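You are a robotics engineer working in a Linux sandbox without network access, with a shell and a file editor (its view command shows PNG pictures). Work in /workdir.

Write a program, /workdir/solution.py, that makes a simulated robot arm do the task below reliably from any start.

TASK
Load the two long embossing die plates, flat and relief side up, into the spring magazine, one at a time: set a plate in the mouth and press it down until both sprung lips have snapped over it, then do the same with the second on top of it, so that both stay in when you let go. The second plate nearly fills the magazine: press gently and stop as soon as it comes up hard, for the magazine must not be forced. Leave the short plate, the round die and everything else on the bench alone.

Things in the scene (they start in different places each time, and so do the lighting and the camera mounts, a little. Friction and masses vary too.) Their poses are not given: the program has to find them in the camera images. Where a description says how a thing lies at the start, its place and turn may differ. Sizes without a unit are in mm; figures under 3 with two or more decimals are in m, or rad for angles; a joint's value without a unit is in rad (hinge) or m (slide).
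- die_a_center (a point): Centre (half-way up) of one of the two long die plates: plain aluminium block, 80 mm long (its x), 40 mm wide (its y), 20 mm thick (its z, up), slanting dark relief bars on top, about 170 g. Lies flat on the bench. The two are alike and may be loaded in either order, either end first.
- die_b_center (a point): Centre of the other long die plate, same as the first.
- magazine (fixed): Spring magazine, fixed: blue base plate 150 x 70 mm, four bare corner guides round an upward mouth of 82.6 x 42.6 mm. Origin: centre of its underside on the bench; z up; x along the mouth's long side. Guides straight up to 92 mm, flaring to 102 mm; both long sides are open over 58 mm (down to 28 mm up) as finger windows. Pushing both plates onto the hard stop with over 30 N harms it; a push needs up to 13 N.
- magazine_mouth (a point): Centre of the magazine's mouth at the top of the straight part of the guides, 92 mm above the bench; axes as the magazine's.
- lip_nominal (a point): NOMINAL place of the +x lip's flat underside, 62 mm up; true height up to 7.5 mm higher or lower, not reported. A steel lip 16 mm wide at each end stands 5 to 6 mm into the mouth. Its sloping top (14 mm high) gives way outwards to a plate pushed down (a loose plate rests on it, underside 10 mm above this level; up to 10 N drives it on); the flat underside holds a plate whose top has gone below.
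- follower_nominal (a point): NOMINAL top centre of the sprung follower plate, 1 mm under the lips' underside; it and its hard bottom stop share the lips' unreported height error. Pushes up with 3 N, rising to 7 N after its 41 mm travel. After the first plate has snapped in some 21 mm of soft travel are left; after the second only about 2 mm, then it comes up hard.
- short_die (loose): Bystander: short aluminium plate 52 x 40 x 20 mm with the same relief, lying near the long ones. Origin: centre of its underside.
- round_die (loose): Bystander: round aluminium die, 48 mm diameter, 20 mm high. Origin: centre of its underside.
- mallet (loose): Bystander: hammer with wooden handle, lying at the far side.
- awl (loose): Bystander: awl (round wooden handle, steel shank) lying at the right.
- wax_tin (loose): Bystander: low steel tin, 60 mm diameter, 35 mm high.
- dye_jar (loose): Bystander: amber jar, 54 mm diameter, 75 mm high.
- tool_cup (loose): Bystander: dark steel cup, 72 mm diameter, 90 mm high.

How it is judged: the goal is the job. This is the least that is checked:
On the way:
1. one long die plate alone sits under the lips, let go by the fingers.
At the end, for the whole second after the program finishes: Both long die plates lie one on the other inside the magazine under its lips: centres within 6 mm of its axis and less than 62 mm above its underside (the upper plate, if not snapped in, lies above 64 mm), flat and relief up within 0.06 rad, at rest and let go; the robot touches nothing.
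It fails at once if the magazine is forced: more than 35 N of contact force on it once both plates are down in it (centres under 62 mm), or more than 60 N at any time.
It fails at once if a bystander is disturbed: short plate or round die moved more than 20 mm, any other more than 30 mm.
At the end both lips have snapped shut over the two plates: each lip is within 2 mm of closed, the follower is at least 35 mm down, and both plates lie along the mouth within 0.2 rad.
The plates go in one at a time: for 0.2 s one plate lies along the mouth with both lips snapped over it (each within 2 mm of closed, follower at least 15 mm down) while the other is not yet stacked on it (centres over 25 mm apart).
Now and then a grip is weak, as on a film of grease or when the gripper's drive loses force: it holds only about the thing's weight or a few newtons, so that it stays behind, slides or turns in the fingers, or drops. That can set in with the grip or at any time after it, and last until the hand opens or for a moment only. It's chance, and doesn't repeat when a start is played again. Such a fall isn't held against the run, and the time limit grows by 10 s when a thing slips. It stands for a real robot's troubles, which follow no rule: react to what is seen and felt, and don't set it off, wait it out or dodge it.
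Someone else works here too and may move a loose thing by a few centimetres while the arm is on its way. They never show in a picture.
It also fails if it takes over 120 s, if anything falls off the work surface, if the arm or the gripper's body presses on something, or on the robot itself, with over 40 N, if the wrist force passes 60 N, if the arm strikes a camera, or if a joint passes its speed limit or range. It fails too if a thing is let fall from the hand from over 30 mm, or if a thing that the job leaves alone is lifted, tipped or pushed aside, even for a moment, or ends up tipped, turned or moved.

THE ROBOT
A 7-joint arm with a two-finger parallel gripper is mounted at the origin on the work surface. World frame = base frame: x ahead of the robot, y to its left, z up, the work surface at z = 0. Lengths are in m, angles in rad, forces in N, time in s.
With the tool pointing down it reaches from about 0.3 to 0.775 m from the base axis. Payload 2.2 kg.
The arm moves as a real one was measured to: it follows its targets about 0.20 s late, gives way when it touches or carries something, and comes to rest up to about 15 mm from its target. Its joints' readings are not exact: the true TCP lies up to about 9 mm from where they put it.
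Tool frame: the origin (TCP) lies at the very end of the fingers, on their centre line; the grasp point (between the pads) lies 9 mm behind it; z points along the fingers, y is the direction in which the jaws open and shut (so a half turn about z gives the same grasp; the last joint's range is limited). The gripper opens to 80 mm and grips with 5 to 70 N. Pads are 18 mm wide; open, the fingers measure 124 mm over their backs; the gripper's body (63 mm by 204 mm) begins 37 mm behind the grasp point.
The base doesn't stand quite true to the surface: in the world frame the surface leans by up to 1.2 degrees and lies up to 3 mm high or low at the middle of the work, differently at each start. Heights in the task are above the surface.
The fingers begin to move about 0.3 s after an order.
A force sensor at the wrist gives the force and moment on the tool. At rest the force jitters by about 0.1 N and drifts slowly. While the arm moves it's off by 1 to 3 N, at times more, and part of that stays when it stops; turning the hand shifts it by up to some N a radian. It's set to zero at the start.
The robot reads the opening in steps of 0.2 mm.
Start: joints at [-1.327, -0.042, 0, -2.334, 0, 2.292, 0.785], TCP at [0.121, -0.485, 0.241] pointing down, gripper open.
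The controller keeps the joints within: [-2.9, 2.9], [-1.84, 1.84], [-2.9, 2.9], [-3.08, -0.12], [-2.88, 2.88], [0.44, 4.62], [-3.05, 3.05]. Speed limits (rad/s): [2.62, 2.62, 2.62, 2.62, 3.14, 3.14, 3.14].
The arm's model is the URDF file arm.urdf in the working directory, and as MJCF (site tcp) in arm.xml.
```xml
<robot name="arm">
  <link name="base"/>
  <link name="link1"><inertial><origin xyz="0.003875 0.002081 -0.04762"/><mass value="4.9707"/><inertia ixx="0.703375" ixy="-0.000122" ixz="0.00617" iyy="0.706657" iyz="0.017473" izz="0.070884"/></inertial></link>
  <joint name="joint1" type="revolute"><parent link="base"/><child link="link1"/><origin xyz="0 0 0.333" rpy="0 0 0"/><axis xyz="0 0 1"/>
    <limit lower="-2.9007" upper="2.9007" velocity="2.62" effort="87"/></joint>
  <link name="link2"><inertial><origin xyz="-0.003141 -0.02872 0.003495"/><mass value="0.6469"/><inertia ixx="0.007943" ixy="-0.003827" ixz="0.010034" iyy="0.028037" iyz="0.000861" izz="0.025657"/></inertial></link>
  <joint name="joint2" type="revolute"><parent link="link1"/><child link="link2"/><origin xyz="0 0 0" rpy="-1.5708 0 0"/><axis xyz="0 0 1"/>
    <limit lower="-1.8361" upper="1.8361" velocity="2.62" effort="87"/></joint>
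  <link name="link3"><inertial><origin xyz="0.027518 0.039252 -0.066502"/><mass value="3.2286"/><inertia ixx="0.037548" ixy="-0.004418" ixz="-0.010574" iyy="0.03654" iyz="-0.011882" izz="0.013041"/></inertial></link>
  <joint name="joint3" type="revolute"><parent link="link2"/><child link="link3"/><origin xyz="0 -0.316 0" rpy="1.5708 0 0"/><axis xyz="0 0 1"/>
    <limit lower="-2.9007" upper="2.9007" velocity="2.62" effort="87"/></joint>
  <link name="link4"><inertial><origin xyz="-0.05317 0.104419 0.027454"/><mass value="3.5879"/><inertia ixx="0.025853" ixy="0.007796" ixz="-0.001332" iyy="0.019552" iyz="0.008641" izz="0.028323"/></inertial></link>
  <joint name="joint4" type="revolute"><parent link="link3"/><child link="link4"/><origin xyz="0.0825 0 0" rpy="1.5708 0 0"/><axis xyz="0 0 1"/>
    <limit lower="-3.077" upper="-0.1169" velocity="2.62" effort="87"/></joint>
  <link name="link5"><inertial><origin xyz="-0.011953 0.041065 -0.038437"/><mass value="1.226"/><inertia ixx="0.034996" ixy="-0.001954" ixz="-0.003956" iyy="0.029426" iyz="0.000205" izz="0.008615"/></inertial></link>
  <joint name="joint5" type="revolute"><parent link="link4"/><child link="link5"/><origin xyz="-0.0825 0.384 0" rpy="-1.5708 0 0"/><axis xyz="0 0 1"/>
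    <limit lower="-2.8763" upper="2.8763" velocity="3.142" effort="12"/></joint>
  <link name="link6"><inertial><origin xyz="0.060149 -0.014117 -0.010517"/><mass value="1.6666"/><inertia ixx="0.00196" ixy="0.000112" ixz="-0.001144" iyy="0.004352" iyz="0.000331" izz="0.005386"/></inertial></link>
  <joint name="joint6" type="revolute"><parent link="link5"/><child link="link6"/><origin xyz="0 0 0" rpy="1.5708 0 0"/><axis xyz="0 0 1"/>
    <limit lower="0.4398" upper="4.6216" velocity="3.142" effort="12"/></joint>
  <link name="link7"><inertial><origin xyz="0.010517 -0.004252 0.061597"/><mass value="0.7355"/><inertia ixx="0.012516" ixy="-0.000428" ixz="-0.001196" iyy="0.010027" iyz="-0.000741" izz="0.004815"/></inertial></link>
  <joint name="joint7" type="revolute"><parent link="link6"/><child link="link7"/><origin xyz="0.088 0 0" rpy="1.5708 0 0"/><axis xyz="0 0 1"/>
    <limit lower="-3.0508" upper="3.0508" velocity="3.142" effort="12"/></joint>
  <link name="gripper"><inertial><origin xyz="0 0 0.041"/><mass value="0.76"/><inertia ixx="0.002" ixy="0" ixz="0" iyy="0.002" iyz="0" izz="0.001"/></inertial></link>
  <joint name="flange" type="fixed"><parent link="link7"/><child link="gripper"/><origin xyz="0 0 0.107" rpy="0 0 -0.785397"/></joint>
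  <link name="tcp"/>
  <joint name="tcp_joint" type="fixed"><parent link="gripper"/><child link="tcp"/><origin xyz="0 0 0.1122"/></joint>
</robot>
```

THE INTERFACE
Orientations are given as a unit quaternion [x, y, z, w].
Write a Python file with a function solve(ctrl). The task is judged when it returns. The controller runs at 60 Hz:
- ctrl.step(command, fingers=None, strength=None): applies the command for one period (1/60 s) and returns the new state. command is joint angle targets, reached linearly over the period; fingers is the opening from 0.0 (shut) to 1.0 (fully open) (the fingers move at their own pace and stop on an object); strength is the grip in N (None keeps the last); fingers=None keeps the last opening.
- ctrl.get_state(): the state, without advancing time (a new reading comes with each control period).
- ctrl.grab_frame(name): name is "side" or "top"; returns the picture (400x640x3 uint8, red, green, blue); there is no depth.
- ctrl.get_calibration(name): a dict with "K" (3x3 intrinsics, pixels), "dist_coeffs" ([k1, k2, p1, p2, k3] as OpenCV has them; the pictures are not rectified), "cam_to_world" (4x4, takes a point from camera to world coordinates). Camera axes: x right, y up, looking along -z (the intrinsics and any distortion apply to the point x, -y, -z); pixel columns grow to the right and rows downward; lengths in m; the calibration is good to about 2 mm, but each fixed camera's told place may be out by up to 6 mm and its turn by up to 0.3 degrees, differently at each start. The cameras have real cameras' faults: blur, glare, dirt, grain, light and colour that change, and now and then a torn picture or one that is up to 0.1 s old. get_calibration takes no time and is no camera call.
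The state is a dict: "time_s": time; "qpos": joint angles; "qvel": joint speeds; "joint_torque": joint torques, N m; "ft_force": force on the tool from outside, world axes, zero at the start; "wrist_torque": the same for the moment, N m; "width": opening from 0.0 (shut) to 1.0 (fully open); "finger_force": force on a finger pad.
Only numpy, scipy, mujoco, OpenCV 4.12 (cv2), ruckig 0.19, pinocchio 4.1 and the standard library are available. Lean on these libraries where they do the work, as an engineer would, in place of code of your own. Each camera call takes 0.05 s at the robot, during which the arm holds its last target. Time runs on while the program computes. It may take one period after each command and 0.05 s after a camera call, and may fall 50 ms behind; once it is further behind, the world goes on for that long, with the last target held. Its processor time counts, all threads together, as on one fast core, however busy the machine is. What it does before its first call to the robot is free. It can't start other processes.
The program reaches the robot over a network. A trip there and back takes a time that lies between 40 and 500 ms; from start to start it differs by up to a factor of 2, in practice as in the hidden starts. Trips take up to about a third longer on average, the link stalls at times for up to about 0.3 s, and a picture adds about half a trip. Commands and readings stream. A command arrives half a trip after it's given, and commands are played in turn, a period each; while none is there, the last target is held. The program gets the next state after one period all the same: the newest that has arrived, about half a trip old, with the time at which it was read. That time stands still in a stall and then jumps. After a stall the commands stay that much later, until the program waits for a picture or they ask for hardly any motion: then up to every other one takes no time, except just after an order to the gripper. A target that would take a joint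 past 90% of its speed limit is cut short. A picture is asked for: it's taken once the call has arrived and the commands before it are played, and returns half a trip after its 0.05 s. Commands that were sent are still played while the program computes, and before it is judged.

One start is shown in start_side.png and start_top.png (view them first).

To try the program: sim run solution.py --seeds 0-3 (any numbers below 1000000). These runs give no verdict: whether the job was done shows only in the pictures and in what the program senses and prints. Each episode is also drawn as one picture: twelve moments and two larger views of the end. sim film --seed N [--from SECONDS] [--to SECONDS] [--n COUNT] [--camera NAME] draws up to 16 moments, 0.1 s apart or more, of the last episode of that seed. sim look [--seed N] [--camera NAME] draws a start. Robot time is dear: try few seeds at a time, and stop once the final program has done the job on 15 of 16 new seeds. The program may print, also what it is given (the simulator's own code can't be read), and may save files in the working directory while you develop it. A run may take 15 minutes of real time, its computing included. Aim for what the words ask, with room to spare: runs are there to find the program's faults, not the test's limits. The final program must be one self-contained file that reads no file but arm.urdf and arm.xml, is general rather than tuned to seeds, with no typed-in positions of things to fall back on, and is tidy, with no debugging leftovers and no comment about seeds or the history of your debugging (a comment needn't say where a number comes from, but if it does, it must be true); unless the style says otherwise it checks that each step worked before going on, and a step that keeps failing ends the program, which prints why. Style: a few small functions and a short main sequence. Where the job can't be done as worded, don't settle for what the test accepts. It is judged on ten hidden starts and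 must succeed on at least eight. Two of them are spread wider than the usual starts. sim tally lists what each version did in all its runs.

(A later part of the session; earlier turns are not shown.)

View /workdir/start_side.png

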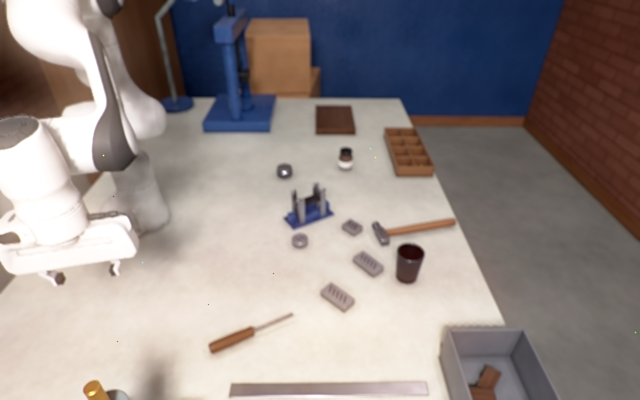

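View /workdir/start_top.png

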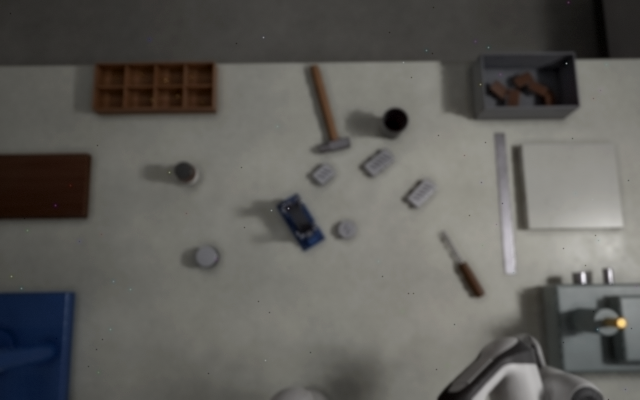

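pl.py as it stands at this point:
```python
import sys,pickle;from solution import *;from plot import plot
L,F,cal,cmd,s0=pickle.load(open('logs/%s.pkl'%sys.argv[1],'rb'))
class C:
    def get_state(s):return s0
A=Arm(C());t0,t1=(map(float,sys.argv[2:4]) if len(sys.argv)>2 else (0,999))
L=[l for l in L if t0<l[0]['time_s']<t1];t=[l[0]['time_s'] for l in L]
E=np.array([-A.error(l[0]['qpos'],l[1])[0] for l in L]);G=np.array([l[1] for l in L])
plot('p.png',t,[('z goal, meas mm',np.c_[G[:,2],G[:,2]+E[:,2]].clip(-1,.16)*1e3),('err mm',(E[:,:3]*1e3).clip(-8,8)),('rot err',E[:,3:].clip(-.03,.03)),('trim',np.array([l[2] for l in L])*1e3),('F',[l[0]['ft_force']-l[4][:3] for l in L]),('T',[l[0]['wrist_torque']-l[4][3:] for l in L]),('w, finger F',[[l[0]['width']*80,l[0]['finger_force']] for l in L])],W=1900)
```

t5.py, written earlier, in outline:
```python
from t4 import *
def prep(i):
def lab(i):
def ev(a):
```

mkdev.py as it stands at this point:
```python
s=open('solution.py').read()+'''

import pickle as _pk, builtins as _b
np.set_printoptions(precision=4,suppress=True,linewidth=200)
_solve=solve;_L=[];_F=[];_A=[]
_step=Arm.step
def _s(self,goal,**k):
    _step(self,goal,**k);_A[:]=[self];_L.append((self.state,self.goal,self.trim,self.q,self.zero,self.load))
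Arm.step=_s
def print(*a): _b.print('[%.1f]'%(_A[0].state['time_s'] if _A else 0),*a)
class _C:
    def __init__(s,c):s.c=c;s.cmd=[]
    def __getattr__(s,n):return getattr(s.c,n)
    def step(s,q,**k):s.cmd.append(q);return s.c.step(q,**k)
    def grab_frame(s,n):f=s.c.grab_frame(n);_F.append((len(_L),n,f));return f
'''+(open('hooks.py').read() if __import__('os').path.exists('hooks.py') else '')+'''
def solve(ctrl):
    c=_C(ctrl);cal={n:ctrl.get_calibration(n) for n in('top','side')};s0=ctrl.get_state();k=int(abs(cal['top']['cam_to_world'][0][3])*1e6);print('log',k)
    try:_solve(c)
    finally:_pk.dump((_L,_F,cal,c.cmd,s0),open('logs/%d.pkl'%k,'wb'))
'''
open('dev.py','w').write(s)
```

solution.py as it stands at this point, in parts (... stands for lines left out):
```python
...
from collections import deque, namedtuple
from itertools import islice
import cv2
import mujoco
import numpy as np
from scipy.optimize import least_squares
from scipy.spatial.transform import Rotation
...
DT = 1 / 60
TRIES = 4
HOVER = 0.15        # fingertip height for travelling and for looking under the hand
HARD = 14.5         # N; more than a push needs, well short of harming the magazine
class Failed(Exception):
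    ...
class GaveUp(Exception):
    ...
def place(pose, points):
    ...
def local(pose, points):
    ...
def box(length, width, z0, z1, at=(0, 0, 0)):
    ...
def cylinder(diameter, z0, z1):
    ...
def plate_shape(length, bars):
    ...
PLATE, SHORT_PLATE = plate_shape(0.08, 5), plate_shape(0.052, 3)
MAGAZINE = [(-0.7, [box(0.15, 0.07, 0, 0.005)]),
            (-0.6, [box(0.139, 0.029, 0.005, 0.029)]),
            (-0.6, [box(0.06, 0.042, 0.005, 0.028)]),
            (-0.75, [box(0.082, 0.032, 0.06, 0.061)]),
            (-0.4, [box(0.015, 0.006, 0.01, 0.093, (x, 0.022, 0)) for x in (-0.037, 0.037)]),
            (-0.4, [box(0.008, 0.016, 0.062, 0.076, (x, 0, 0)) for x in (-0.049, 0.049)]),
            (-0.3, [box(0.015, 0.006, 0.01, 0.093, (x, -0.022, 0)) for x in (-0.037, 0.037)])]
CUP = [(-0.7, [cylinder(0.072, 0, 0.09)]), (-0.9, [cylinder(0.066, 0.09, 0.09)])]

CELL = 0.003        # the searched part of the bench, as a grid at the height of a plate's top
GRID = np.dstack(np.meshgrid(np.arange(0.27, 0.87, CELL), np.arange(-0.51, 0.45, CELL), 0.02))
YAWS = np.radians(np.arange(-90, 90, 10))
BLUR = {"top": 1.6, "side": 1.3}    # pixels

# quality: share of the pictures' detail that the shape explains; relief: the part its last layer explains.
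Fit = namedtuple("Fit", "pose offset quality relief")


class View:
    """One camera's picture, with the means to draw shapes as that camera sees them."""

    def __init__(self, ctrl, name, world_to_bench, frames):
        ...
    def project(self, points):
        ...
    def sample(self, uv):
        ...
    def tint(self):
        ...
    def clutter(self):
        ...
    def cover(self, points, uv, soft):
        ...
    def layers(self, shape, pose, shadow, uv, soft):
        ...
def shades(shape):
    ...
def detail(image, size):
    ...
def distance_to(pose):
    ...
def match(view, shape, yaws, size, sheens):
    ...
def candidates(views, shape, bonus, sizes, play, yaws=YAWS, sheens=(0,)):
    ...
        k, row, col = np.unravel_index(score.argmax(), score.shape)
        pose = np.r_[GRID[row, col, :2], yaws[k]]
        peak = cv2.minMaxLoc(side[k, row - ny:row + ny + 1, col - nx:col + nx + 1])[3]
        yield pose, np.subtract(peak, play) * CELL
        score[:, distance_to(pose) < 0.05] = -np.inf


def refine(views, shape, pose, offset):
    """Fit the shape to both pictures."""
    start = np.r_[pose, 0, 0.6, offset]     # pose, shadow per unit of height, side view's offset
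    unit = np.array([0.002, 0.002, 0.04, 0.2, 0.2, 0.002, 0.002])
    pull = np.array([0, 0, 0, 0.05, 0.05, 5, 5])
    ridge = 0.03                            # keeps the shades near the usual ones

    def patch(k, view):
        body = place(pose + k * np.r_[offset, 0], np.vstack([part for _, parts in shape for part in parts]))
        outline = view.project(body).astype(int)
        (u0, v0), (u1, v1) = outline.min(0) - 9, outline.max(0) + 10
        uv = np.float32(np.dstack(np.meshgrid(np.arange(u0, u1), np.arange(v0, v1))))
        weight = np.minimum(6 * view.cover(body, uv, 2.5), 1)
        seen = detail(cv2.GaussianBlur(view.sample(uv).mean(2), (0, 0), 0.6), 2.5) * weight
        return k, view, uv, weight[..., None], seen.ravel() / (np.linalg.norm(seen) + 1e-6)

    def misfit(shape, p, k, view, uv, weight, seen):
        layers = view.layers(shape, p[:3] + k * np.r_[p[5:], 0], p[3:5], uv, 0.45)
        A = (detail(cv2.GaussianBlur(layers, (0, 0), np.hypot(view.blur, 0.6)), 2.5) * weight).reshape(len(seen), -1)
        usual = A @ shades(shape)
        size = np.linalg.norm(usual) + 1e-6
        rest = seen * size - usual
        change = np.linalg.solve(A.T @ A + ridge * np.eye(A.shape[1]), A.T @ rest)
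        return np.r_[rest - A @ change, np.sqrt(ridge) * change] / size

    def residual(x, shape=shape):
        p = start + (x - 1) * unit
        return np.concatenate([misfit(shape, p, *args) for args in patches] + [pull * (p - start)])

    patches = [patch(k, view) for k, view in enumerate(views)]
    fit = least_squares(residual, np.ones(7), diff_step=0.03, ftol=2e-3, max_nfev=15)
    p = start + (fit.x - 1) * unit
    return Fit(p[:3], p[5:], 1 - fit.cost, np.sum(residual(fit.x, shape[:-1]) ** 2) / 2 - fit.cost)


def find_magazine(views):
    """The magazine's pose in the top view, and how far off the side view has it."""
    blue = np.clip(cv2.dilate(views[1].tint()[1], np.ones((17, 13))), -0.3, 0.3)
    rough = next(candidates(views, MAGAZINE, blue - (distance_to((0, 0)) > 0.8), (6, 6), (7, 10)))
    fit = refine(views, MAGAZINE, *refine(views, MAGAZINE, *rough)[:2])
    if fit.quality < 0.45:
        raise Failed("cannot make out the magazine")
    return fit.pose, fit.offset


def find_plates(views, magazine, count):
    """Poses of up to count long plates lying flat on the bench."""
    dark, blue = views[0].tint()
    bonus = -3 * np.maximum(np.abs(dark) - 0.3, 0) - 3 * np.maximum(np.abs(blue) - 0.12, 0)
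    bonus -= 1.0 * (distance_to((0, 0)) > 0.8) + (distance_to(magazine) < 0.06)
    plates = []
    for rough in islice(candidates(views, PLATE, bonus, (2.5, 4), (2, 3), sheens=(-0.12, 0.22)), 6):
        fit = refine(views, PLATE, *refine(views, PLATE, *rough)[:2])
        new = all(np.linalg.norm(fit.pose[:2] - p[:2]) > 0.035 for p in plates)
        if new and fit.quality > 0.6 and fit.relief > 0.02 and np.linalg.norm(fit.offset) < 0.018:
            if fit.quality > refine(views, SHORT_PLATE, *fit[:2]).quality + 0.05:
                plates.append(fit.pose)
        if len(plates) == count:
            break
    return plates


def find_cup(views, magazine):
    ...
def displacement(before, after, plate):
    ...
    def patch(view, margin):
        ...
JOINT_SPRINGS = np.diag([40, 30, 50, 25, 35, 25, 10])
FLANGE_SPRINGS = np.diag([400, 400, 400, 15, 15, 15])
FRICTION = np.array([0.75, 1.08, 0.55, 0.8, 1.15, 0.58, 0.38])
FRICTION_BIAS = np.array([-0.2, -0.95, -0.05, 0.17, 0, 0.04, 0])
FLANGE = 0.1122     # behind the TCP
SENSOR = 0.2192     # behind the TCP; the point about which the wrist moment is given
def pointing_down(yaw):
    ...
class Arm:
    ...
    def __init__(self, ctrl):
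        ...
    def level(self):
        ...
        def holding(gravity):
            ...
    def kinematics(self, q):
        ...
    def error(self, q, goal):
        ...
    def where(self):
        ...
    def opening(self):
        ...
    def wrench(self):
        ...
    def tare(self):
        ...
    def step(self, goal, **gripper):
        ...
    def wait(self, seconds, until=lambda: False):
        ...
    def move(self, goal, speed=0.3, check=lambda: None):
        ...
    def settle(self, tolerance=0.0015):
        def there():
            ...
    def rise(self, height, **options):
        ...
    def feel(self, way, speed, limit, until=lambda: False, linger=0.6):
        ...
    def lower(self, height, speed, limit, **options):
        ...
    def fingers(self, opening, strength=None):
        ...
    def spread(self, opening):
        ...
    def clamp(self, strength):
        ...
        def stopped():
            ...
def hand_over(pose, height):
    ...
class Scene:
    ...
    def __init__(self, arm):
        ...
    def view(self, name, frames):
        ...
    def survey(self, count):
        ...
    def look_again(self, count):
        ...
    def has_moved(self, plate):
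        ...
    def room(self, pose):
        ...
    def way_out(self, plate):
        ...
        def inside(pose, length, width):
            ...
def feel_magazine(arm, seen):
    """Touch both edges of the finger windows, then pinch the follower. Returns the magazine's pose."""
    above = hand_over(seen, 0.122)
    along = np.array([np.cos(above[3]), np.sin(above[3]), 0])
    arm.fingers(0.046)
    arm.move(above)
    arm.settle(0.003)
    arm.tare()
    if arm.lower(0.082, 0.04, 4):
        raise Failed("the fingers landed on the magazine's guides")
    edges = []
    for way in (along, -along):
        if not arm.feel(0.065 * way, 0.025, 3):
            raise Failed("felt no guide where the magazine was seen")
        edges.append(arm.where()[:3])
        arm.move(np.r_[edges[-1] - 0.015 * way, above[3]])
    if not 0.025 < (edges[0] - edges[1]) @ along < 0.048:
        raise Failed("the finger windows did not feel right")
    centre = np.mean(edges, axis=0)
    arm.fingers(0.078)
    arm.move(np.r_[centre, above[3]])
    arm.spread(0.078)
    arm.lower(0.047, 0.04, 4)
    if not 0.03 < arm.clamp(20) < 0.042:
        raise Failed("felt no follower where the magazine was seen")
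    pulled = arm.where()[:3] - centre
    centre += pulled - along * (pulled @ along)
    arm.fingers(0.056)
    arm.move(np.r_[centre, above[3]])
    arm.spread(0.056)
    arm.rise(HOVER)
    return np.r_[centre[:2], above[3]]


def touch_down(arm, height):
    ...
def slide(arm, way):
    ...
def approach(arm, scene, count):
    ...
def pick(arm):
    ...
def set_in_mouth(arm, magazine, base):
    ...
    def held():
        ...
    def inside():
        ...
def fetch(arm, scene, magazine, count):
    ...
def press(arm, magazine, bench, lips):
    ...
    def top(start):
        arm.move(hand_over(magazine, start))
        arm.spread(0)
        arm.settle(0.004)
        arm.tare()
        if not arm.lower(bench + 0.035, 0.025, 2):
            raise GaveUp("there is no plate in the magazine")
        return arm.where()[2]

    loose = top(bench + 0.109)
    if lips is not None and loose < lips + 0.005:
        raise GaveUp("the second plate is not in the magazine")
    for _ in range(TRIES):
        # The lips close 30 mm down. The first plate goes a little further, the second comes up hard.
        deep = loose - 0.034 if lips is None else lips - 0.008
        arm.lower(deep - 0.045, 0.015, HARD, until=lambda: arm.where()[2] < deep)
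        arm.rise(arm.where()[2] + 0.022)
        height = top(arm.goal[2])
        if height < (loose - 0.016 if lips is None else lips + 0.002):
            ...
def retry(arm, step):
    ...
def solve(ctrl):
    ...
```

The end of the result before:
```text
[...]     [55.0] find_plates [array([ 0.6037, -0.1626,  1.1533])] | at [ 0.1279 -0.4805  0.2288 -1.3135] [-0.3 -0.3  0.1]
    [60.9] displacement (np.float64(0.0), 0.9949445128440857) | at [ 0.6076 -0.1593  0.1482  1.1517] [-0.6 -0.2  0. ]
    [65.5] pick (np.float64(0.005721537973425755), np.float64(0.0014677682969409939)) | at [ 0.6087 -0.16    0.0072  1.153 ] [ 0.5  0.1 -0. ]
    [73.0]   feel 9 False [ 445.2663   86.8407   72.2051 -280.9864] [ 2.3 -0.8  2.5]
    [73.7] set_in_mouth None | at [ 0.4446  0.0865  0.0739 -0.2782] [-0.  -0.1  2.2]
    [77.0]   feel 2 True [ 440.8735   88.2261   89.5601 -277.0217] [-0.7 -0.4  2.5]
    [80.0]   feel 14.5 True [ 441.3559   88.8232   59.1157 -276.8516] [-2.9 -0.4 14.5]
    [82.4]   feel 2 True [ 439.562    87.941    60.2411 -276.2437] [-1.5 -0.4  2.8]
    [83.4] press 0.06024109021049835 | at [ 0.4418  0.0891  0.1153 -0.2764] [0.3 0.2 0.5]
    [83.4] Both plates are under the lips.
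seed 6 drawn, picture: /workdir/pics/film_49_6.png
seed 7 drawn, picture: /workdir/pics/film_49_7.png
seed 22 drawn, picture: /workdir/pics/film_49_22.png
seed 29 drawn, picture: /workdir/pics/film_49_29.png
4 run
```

```bash
cd /workdir; python3 pl.py 295819 3 22
```

View /workdir/p.png

View /workdir/pics/film_49_29.png

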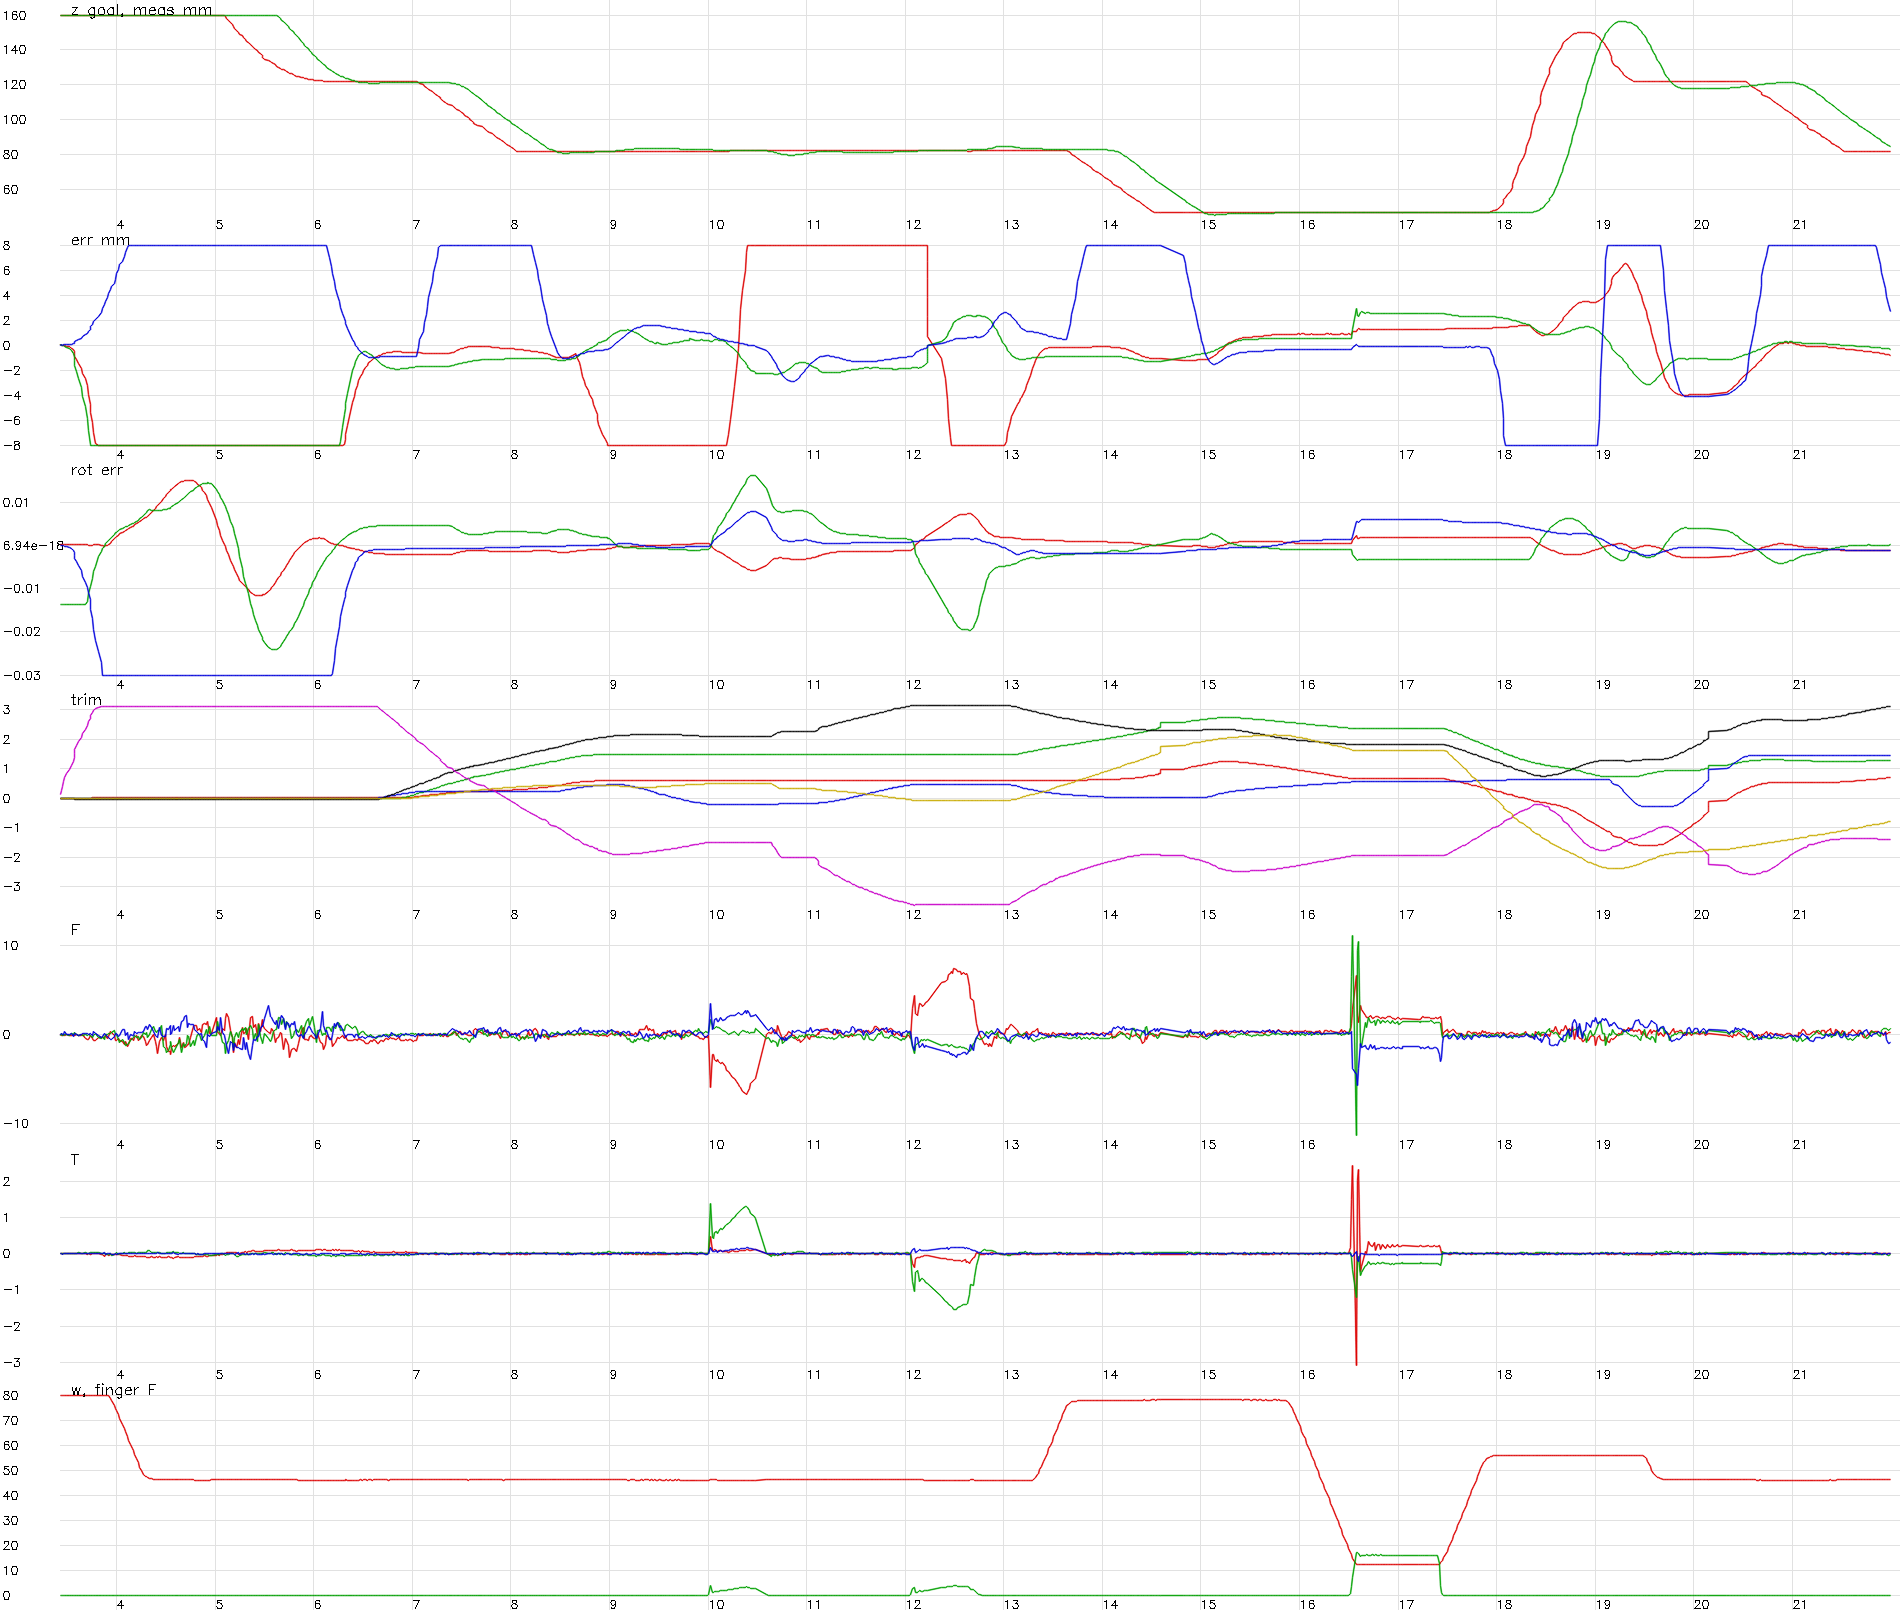

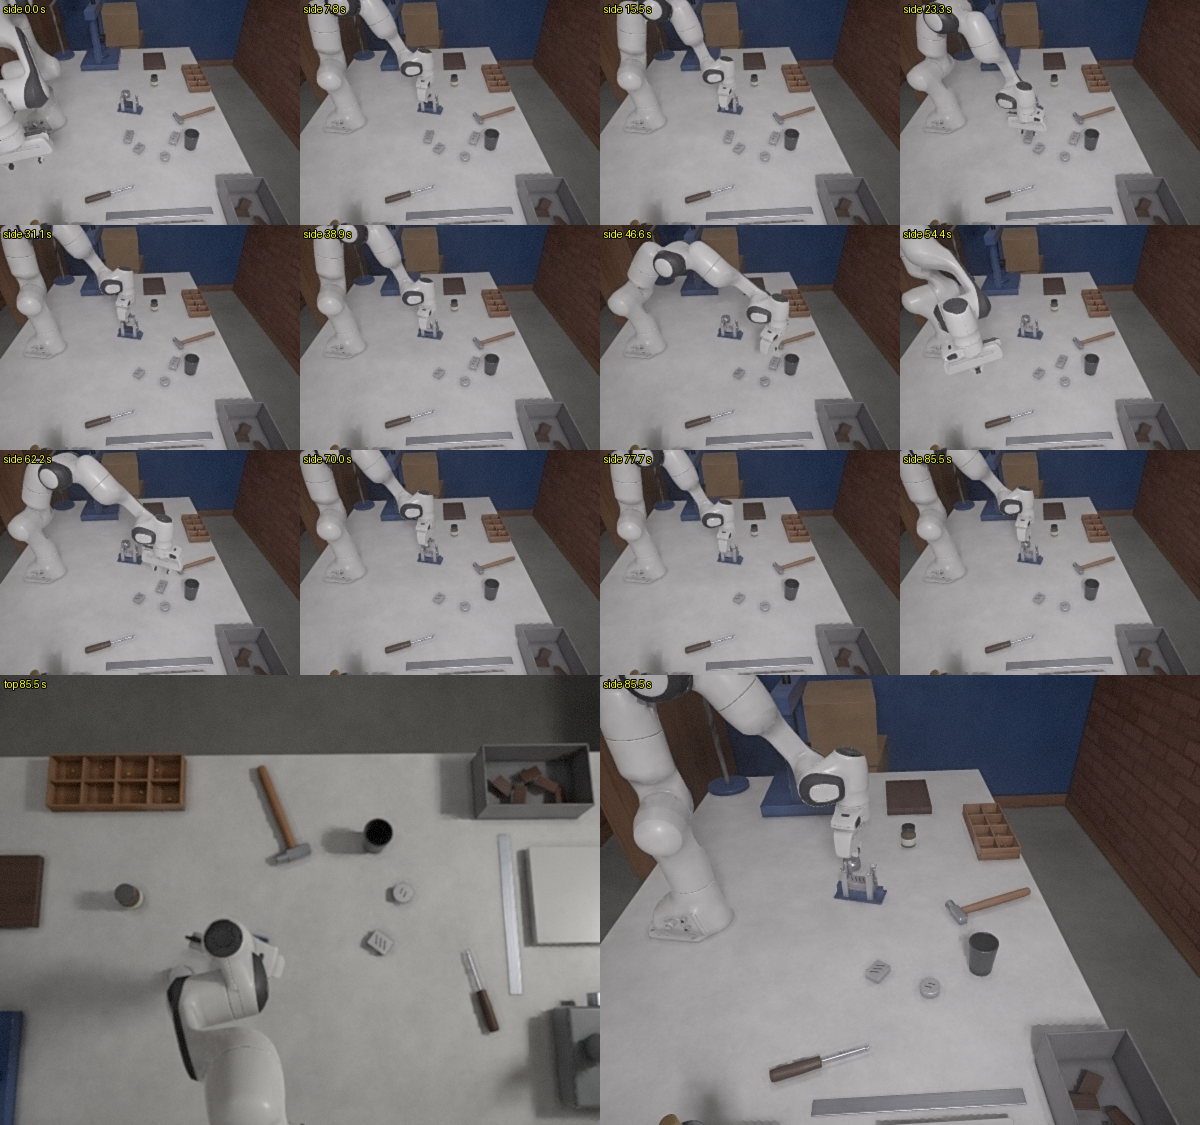

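```bash
cd /workdir; python3 - <<'E'
s=open('solution.py').read()
def rep(a,b):
    global s
    assert a in s,a
    s=s.replace(a,b)
rep('''    arm.spread(0.078)
    arm.lower(0.047, 0.04, 4)
    if not 0.03 < arm.clamp(20) < 0.042:
        raise''','''    for height in (0.051, 0.059, 0.043):    # until the follower is level with the pads
        arm.spread(0.078)
        arm.lower(height, 0.04, 4, linger=0.3)
        if 0.032 < arm.clamp(20) < 0.04:
            break
    else:
        raise''')
rep("else lips + 0.002)","else lips + 0.004)")
rep('''Fit = namedtuple("Fit", "pose offset quality relief")''','''# offset: of the side view from the top view; shadow: where it falls, per unit of height.
Fit = namedtuple("Fit", "pose offset shadow quality relief")''')
rep('''def refine(views, shape, pose, offset):
    """Fit the shape to both pictures."""
    start = np.r_[pose, 0, 0.6, offset]     # pose, shadow per unit of height, side view's offset
''','''def refine(views, shape, pose, offset, shadow=(0, 0.6), within=None):
    """Fit the shape to the part of both pictures that it covers, or that the shape within would."""
    start = np.r_[pose, shadow, offset]
''')
rep("for _, parts in shape for part in parts","for _, parts in within or shape for part in parts")
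rep("Fit(p[:3], p[5:], 1","Fit(p[:3], p[5:], p[3:5], 1")
rep("*refine(views, MAGAZINE, *rough)[:2])","*refine(views, MAGAZINE, *rough)[:3])")
rep("        fit = refine(views, PLATE, *refine(views, PLATE, *rough)[:2])\n","""        fit = max((refine(views, PLATE, *rough, (x, 0.6)) for x in (-0.6, 0.6)), key=lambda fit: fit.quality)
        fit = refine(views, PLATE, *fit[:3])
""")
rep("SHORT_PLATE, *fit[:2]).quality + 0.05","SHORT_PLATE, *fit[:3], within=PLATE).quality + 0.05")
open('solution.py','w').write(s)
E
cat > t6.py <<'E'
from t5 import *
PRE=pickle.load(open('pre.pkl','rb'))
def one(i):
    V,m=PRE[i];dark,blue=V[0].tint();L=lab(i)
    bonus = -3 * np.maximum(np.abs(dark) - 0.3, 0) - 3 * np.maximum(np.abs(blue) - 0.12, 0)- 1.0 * (distance_to((0, 0)) > 0.8) - (distance_to(m) < 0.06)
    out=[]
    for k,r in enumerate(islice(candidates(V, PLATE, bonus, (2.5, 4), (2, 3), sheens=(-0.12, 0.22)), 7)):
        f = max((refine(V, PLATE, *r, (x, 0.6)) for x in (-0.6, 0.6)), key=lambda fit: fit.quality)
        f=refine(V,PLATE,*f[:3]);s=refine(V,SHORT_PLATE,*f[:3],within=PLATE);e=min((f.pose-p for p in L),key=lambda e:np.hypot(*e[:2]))
        out.append([i,k,np.hypot(*e[:2])*1e3,(e[2]*57.3+90)%180-90,f.quality,f.relief,f.quality-s.quality,*f.offset*1e3])
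    return out
if __name__=='__main__':
    np.set_printoptions(suppress=True,linewidth=200,precision=3)
    R=np.concatenate(Pool(4).map(one,range(40)));g=R[:,2]<15
    print(g.sum(),np.percentile(abs(R[g]),[0,5,50,90,100],axis=0),R[g][:,-2:].mean(0));print(R[g&((R[:,2]>2)|(R[:,4]<.8)|(R[:,5]<.04)|(R[:,1]>1))]);print(R[~g&(R[:,4]>.6)&(R[:,5]>.015)&(R[:,6]>0)])
E
OMP_NUM_THREADS=1 python3 t6.py
cp hooks.py hooks0.py; cat >> hooks.py <<'E'
_lower=Arm.lower;_pick=pick;_PK=[]
def pick(arm):r=_pick(arm);_PK[:]=[arm.where(),arm.goal.copy()];return r
def _l(s,height,speed,limit,**k):
    if limit==9:
        g=s.goal.copy();_lower(s,height+.029,speed,limit);al=np.array([np.cos(g[3]),np.sin(g[3]),0]);e=[]
        for w in(al,-al):s.feel(.02*w,.015,3.5);e.append((s.where()-g)[:3]@al);s.move(np.r_[s.where()[:3],g[3]])
        s.move(np.r_[g[:3]*[1,1,0]+al*np.mean(e)+[0,0,s.goal[2]],g[3]]);s.wait(.4)
        print('INHAND',*np.round(np.r_[_PK[0],_PK[1][:2],g[:2],np.array(e)*1e3],4))
    return _lower(s,height,speed,limit,**k)
Arm.lower=_l
E
python3 mkdev.py; sim run dev.py --seeds 6,1,4,10,21,34,12,15 > o1.txt; grep -v "feel [29]\|set_in\|pick\|displ" o1.txt | cut -d'|' -f1
```

```text
80 [[ 0.     0.     0.033  0.006  0.783  0.029  0.151  0.129  0.095]
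 [ 1.95   0.     0.109  0.047  0.831  0.043  0.195  0.203  0.865]
 [19.5    0.5    0.451  0.297  0.905  0.083  0.34   1.7    4.596]
 [35.1    1.     1.037  0.925  0.941  0.132  0.458  4.218  8.546]
 [39.     3.     2.735  1.874  0.957  0.171  0.529  6.097 11.844]] [ 1.866 -4.022]
[[  1.      0.      2.735  -0.11    0.908   0.049   0.341   1.064  -5.746]
 [  5.      1.      0.611   1.126   0.783   0.069   0.288   5.248 -11.507]
 [ 11.      3.      0.518   0.94    0.874   0.029   0.32    2.182 -10.135]
 [ 12.      1.      0.365   0.2     0.878   0.04    0.453   4.699  -0.675]
 [ 22.      1.      2.415   1.82    0.815   0.048   0.241   0.309  -6.788]
 [ 30.      1.      1.109  -0.061   0.934   0.039   0.281   3.442  -5.466]
 [ 38.      1.      1.846  -0.389   0.906   0.034   0.165   0.737  -8.836]]
[[  2.      3.    249.53  -53.455   0.671   0.017   0.212  -4.367   3.441]
 [  6.      2.    272.65  -74.555   0.637   0.018   0.326  -9.773   8.134]
 [  7.      4.    315.145  19.69    0.63    0.02    0.277 -23.105  -5.117]
 [  7.      6.    162.216  60.865   0.704   0.08    0.297   1.391  19.553]
 [  9.      3.    381.517  -2.964   0.783   0.023   0.404  -7.579  11.072]
 [  9.      5.    422.713  -1.731   0.709   0.017   0.309   4.425  13.233]
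 [ 11.      4.    290.507 -36.327   0.813   0.023   0.362   1.048  12.693]
 [ 15.      4.    359.368  81.465   0.653   0.142   0.225   5.947 -13.811]
 [ 17.      4.    104.147  61.734   0.697   0.08    0.059 -26.924  -0.865]
 [ 17.      5.    291.973  89.612   0.79    0.031   0.359  10.879  17.666]
 [ 18.      5.    178.99   24.99    0.667   0.023   0.297  -4.716  -3.761]
 [ 18.      6.    126.305 -11.49    0.638   0.1     0.294  -0.207 -13.682]
 [ 19.      5.    253.13   -0.004   0.796   0.028   0.38   -7.523  11.325]
 [ 20.      3.    175.841  82.272   0.775   0.016   0.329  -1.683  26.297]
 [ 22.      2.    283.966  47.678   0.658   0.051   0.368   3.768  11.533]
 [ 23.      4.    205.35  -15.361   0.761   0.032   0.374   5.304  11.992]
 [ 26.      4.    152.191  12.435   0.677   0.021   0.25   -9.406  -3.083]
 [ 31.      4.    406.982  20.994   0.621   0.025   0.164  -7.083  -6.908]
 [ 36.      5.    146.302  35.175   0.611   0.037   0.021  -0.176  -7.767]
 [ 39.      6.    137.121  67.606   0.739   0.065   0.35  -10.47   15.693]]
seed 6: ran (77.46 s, 2.13 s of it while the program computed)
  peaks (forces smoothed over 0.04 s; joint_speed as a share of its limit): {'wrist_N': 19.13, 'joint_speed': 0.67}
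  printed:
    [0.0] log 295819
    [0.0] find_magazine (array([ 0.4955,  0.1984, -0.1426]), array([-0.0005,  0.0198])) 
    [0.0] find_plates [array([ 0.4508, -0.1939,  1.2864]), array([0.6682, 0.0145, 0.2328])] 
    [21.3] feel_magazine [ 0.4995  0.1993 -0.1426] 
    [39.0] INHAND 0.4561 -0.1933 0.0092 1.2863 0.4548 -0.1931 0.4995 0.1993 3.3832 0.8505
    [45.3]   feel 14.5 False [ 499.0323  199.7949   71.2034 -142.1665] [0.1 0.6 3. ]
    [48.5] press 0.07587048811841932 
    [64.6] INHAND 0.6734 0.0158 0.0108 0.23 0.6722 0.0154 0.4995 0.1993 3.0742 0.4865
    [71.9]   feel 14.5 True [ 500.0924  199.847    74.9023 -141.7423] [-3.4 -1.  14.6]
    [75.3] press 0.0764586224986935 
    [75.3] Both plates are under the lips.
seed 1: ran (75.58 s, 2.14 s of it while the program computed)
  peaks (forces smoothed over 0.04 s; joint_speed as a share of its limit): {'wrist_N': 18.49, 'joint_speed': 0.53}
  printed:
    [0.0] log 303541
    [0.0] find_magazine (array([0.4742, 0.0913, 0.5382]), array([ 0.0037, -0.0097])) 
    [0.0] find_plates [array([ 0.5219, -0.1327,  1.4776]), array([ 0.3835, -0.1744,  1.3116])] 
    [17.7] feel_magazine [0.4828 0.0841 0.5382] 
    [34.4] INHAND 0.5315 -0.1399 0.0065 1.4788 0.5304 -0.1399 0.4828 0.0841 4.0845 1.7695
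    [41.9]   feel 14.5 False [483.0433  84.2095  57.6033 537.3631] [-0.4  0.6  3.3]
    [45.2] press 0.06286949501494893 
    [62.4] INHAND 0.3933 -0.182 0.0062 1.3127 0.392 -0.1816 0.4828 0.0841 1.8827 -0.2761
    [70.2]   feel 14.5 True [483.9298  84.5122  61.336  537.7691] [-2.9 -1.4 14.6]
    [73.5] press 0.06265330481794876 
    [73.5] Both plates are under the lips.
seed 4: ran (76.74 s, 2.22 s of it while the program computed)
  peaks (forces smoothed over 0.04 s; joint_speed as a share of its limit): {'wrist_N': 17.24, 'joint_speed': 0.55}
  printed:
    [0.0] log 313534
    [0.0] find_magazine (array([ 0.6772,  0.0975, -0.5003]), array([-0.0016,  0.0018])) 
    [0.0] find_plates [array([ 0.4905, -0.2218,  0.7223]), array([ 0.7027, -0.0958,  0.9576])] 
    [18.0] feel_magazine [ 0.6834  0.095  -0.5003] 
    [35.0] INHAND 0.4982 -0.2243 0.01 0.7237 0.4967 -0.2243 0.6834 0.095 3.3682 0.9596
    [42.2]   feel 14.5 False [ 683.7905   95.0953   66.927  -501.8256] [-0.   0.4  3. ]
    [45.5] press 0.07182635810809326 
    [62.8] INHAND 0.7103 -0.0983 0.0116 0.9578 0.709 -0.0983 0.6834 0.095 2.5079 0.234
    [71.0]   feel 14.5 True [ 683.6108   95.7431   70.3695 -502.3344] [-1.8 -0.9 14.5]
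    [74.5] press 0.07171050686773656 
    [74.5] Both plates are under the lips.
seed 10: ran (77.44 s, 2.08 s of it while the program computed)
  peaks (forces smoothed over 0.04 s; joint_speed as a share of its limit): {'wrist_N': 17.78, 'joint_speed': 0.4}
  printed:
    [0.0] log 295867
    [0.0] find_magazine (array([ 0.5624,  0.0073, -0.4173]), array([0.0002, 0.0115])) 
    [0.0] find_plates [array([ 0.5128, -0.3171, -0.4528]), array([ 0.5727, -0.2584, -0.7893])] 
    [18.6] feel_magazine [ 0.569   0.0032 -0.4173] 
    [35.8] INHAND 0.5204 -0.3218 0.0082 -0.4538 0.5194 -0.3212 0.569 0.0032 -1.2884 -3.3769
    [42.8]   feel 14.5 False [ 568.5868    2.8644   63.0442 -418.3919] [0.2 0.4 3.3]
    [46.0] press 0.06700481264109691 
    [62.6] INHAND 0.5803 -0.2627 0.0073 -0.7922 0.5794 -0.2625 0.569 0.0032 -1.9463 -4.3421
    [72.0]   feel 14.5 True [ 568.7206    2.8136   66.3869 -419.1304] [-2.8 -0.4 14.6]
    [75.4] press 0.06671914382955065 
    [75.4] Both plates are under the lips.
seed 21: ran (75.29 s, 2.13 s of it while the program computed)
  peaks (forces smoothed over 0.04 s; joint_speed as a share of its limit): {'wrist_N': 18.29, 'joint_speed': 0.62}
  printed:
    [0.0] log 332352
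    [0.0] find_magazine (array([ 0.6113,  0.109 , -0.4901]), array([-0.014 , -0.0066])) 
    [0.0] find_plates [array([ 0.4886, -0.3477, -1.5474]), array([ 0.5684, -0.1339,  1.4118])] 
    [17.1] feel_magazine [ 0.6063  0.1001 -0.4901] 
    [35.3] INHAND 0.4845 -0.3571 0.0076 -1.5453 0.4836 -0.3566 0.6063 0.1001 -0.3811 -2.9407
    [41.9]   feel 14.5 False [ 605.7402  100.0883   65.5859 -489.023 ] [-0.2  0.5  3.7]
    [44.8] press 0.07051116835472739 
    [62.5] INHAND 0.5644 -0.1427 0.0079 1.4123 0.5634 -0.1428 0.6063 0.1001 1.5761 -1.0095
    [70.1]   feel 14.5 True [ 607.163   100.361    68.8594 -491.0886] [-2.7 -0.2 14.6]
    [73.2] press 0.07062660997486367 
    [73.2] Both plates are under the lips.
seed 34: ran (94.63 s, 3.19 s of it while the program computed)
  peaks (forces smoothed over 0.04 s; joint_speed as a share of its limit): {'wrist_N': 20.43, 'joint_speed': 0.54}
  printed:
    [0.0] log 282785
    [0.0] find_magazine (array([0.4305, 0.1297, 0.1855]), array([0.0032, 0.0065])) 
    [0.0] find_plates [array([ 0.6519,  0.152 , -0.8387]), array([ 0.6296, -0.3363,  0.698 ])] 
    [19.0] feel_magazine [0.433  0.1347 0.1855] 
    [35.2] INHAND 0.6552 0.1572 0.0057 -0.8387 0.6544 0.1571 0.433 0.1347 -1.3598 -3.9138
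    [42.5]   feel 14.5 False [433.9202 134.8423  58.2914 184.6752] [-0.6  1.3  4.1]
    [46.0] press 0.06288564198409351 
    [55.2] Trouble: the plate slipped out of the fingers.
    [59.3] find_plates [array([ 0.6261, -0.3311,  0.6827])] 
    [80.7] INHAND 0.6295 -0.3264 0.0035 0.6829 0.6286 -0.3261 0.433 0.1347 6.1205 4.0951
    [88.9]   feel 14.5 True [435.545  135.6776  61.6706 183.5685] [-3.5 -0.9 14.5]
    [92.5] press 0.06316758087435159 
    [92.5] Both plates are under the lips.
seed 12: ran (80.0 s, 2.43 s of it while the program computed)
  peaks (forces smoothed over 0.04 s; joint_speed as a share of its limit): {'wrist_N': 19.35, 'joint_speed': 0.52}
  printed:
    [0.0] log 268664
    [0.0] find_magazine (array([ 0.6073,  0.2984, -0.3806]), array([-0.0077, -0.0009])) 
    [0.0] find_plates [array([ 0.5538, -0.2283, -0.8134]), array([ 0.6978, -0.0553, -0.6786])] 
    [18.8] feel_magazine [ 0.6126  0.2912 -0.3806] 
    [37.6] INHAND 0.56 -0.2363 0.0074 -0.8145 0.5591 -0.2355 0.6126 0.2912 -1.5897 -4.0761
    [45.0]   feel 14.5 False [ 613.2891  291.2699   62.5254 -379.4905] [-0. -0.  3.]
    [48.3] press 0.06718615024413858 
    [66.1] INHAND 0.7041 -0.0626 0.0079 -0.6786 0.703 -0.0625 0.6126 0.2912 -0.3795 -2.7707
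    [74.2]   feel 14.5 True [ 613.7955  291.8378   65.5934 -380.5824] [-2.6 -0.9 14.6]
    [77.7] press 0.06765525799947235 
    [77.7] Both plates are under the lips.
seed 15: ran (91.12 s, 3.03 s of it while the program computed)
  peaks (forces smoothed over 0.04 s; joint_speed as a share of its limit): {'wrist_N': 18.24, 'joint_speed': 0.45}
  printed:
    [0.0] log 303882
    [0.0] find_magazine (array([ 0.6573,  0.1867, -0.5394]), array([-0.0006, -0.0059])) 
    [0.0] find_plates [array([0.5205, 0.0496, 0.0632]), array([ 0.5793, -0.1332, -1.3297])] 
    [18.8] feel_magazine [ 0.6637  0.1832 -0.5394] 
    [35.3] INHAND 0.5284 0.0466 0.0049 0.0593 0.5269 0.0461 0.6637 0.1832 3.2205 1.036
    [42.3]   feel 14.5 False [ 664.0957  184.1421   61.7178 -539.9505] [0.4 0.  3.2]
    [45.5] press 0.06654780485668031 
    [53.7] Trouble: the plate slipped out of the fingers.
    [57.9] find_plates [array([ 0.58  , -0.1334, -1.3591])] 
    [78.1] INHAND 0.5872 -0.1369 0.0035 -1.3589 0.5864 -0.1369 0.6637 0.1832 0.4404 -2.2282
    [85.9]   feel 14.5 True [ 664.9642  182.9315   64.9316 -538.4218] [-2.2 -0.6 14.6]
    [89.0] press 0.0667080517060366 
    [89.0] Both plates are under the lips.
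seed 1 drawn, picture: /workdir/pics/film_57_1.png
seed 4 drawn, picture: /workdir/pics/film_57_4.png
seed 6 drawn, picture: /workdir/pics/film_57_6.png
seed 10 drawn, picture: /workdir/pics/film_57_10.png
seed 12 drawn, picture: /workdir/pics/film_57_12.png
seed 15 drawn, picture: /workdir/pics/film_57_15.png
seed 21 drawn, picture: /workdir/pics/film_57_21.png
seed 34 drawn, picture: /workdir/pics/film_57_34.png
8 run
```

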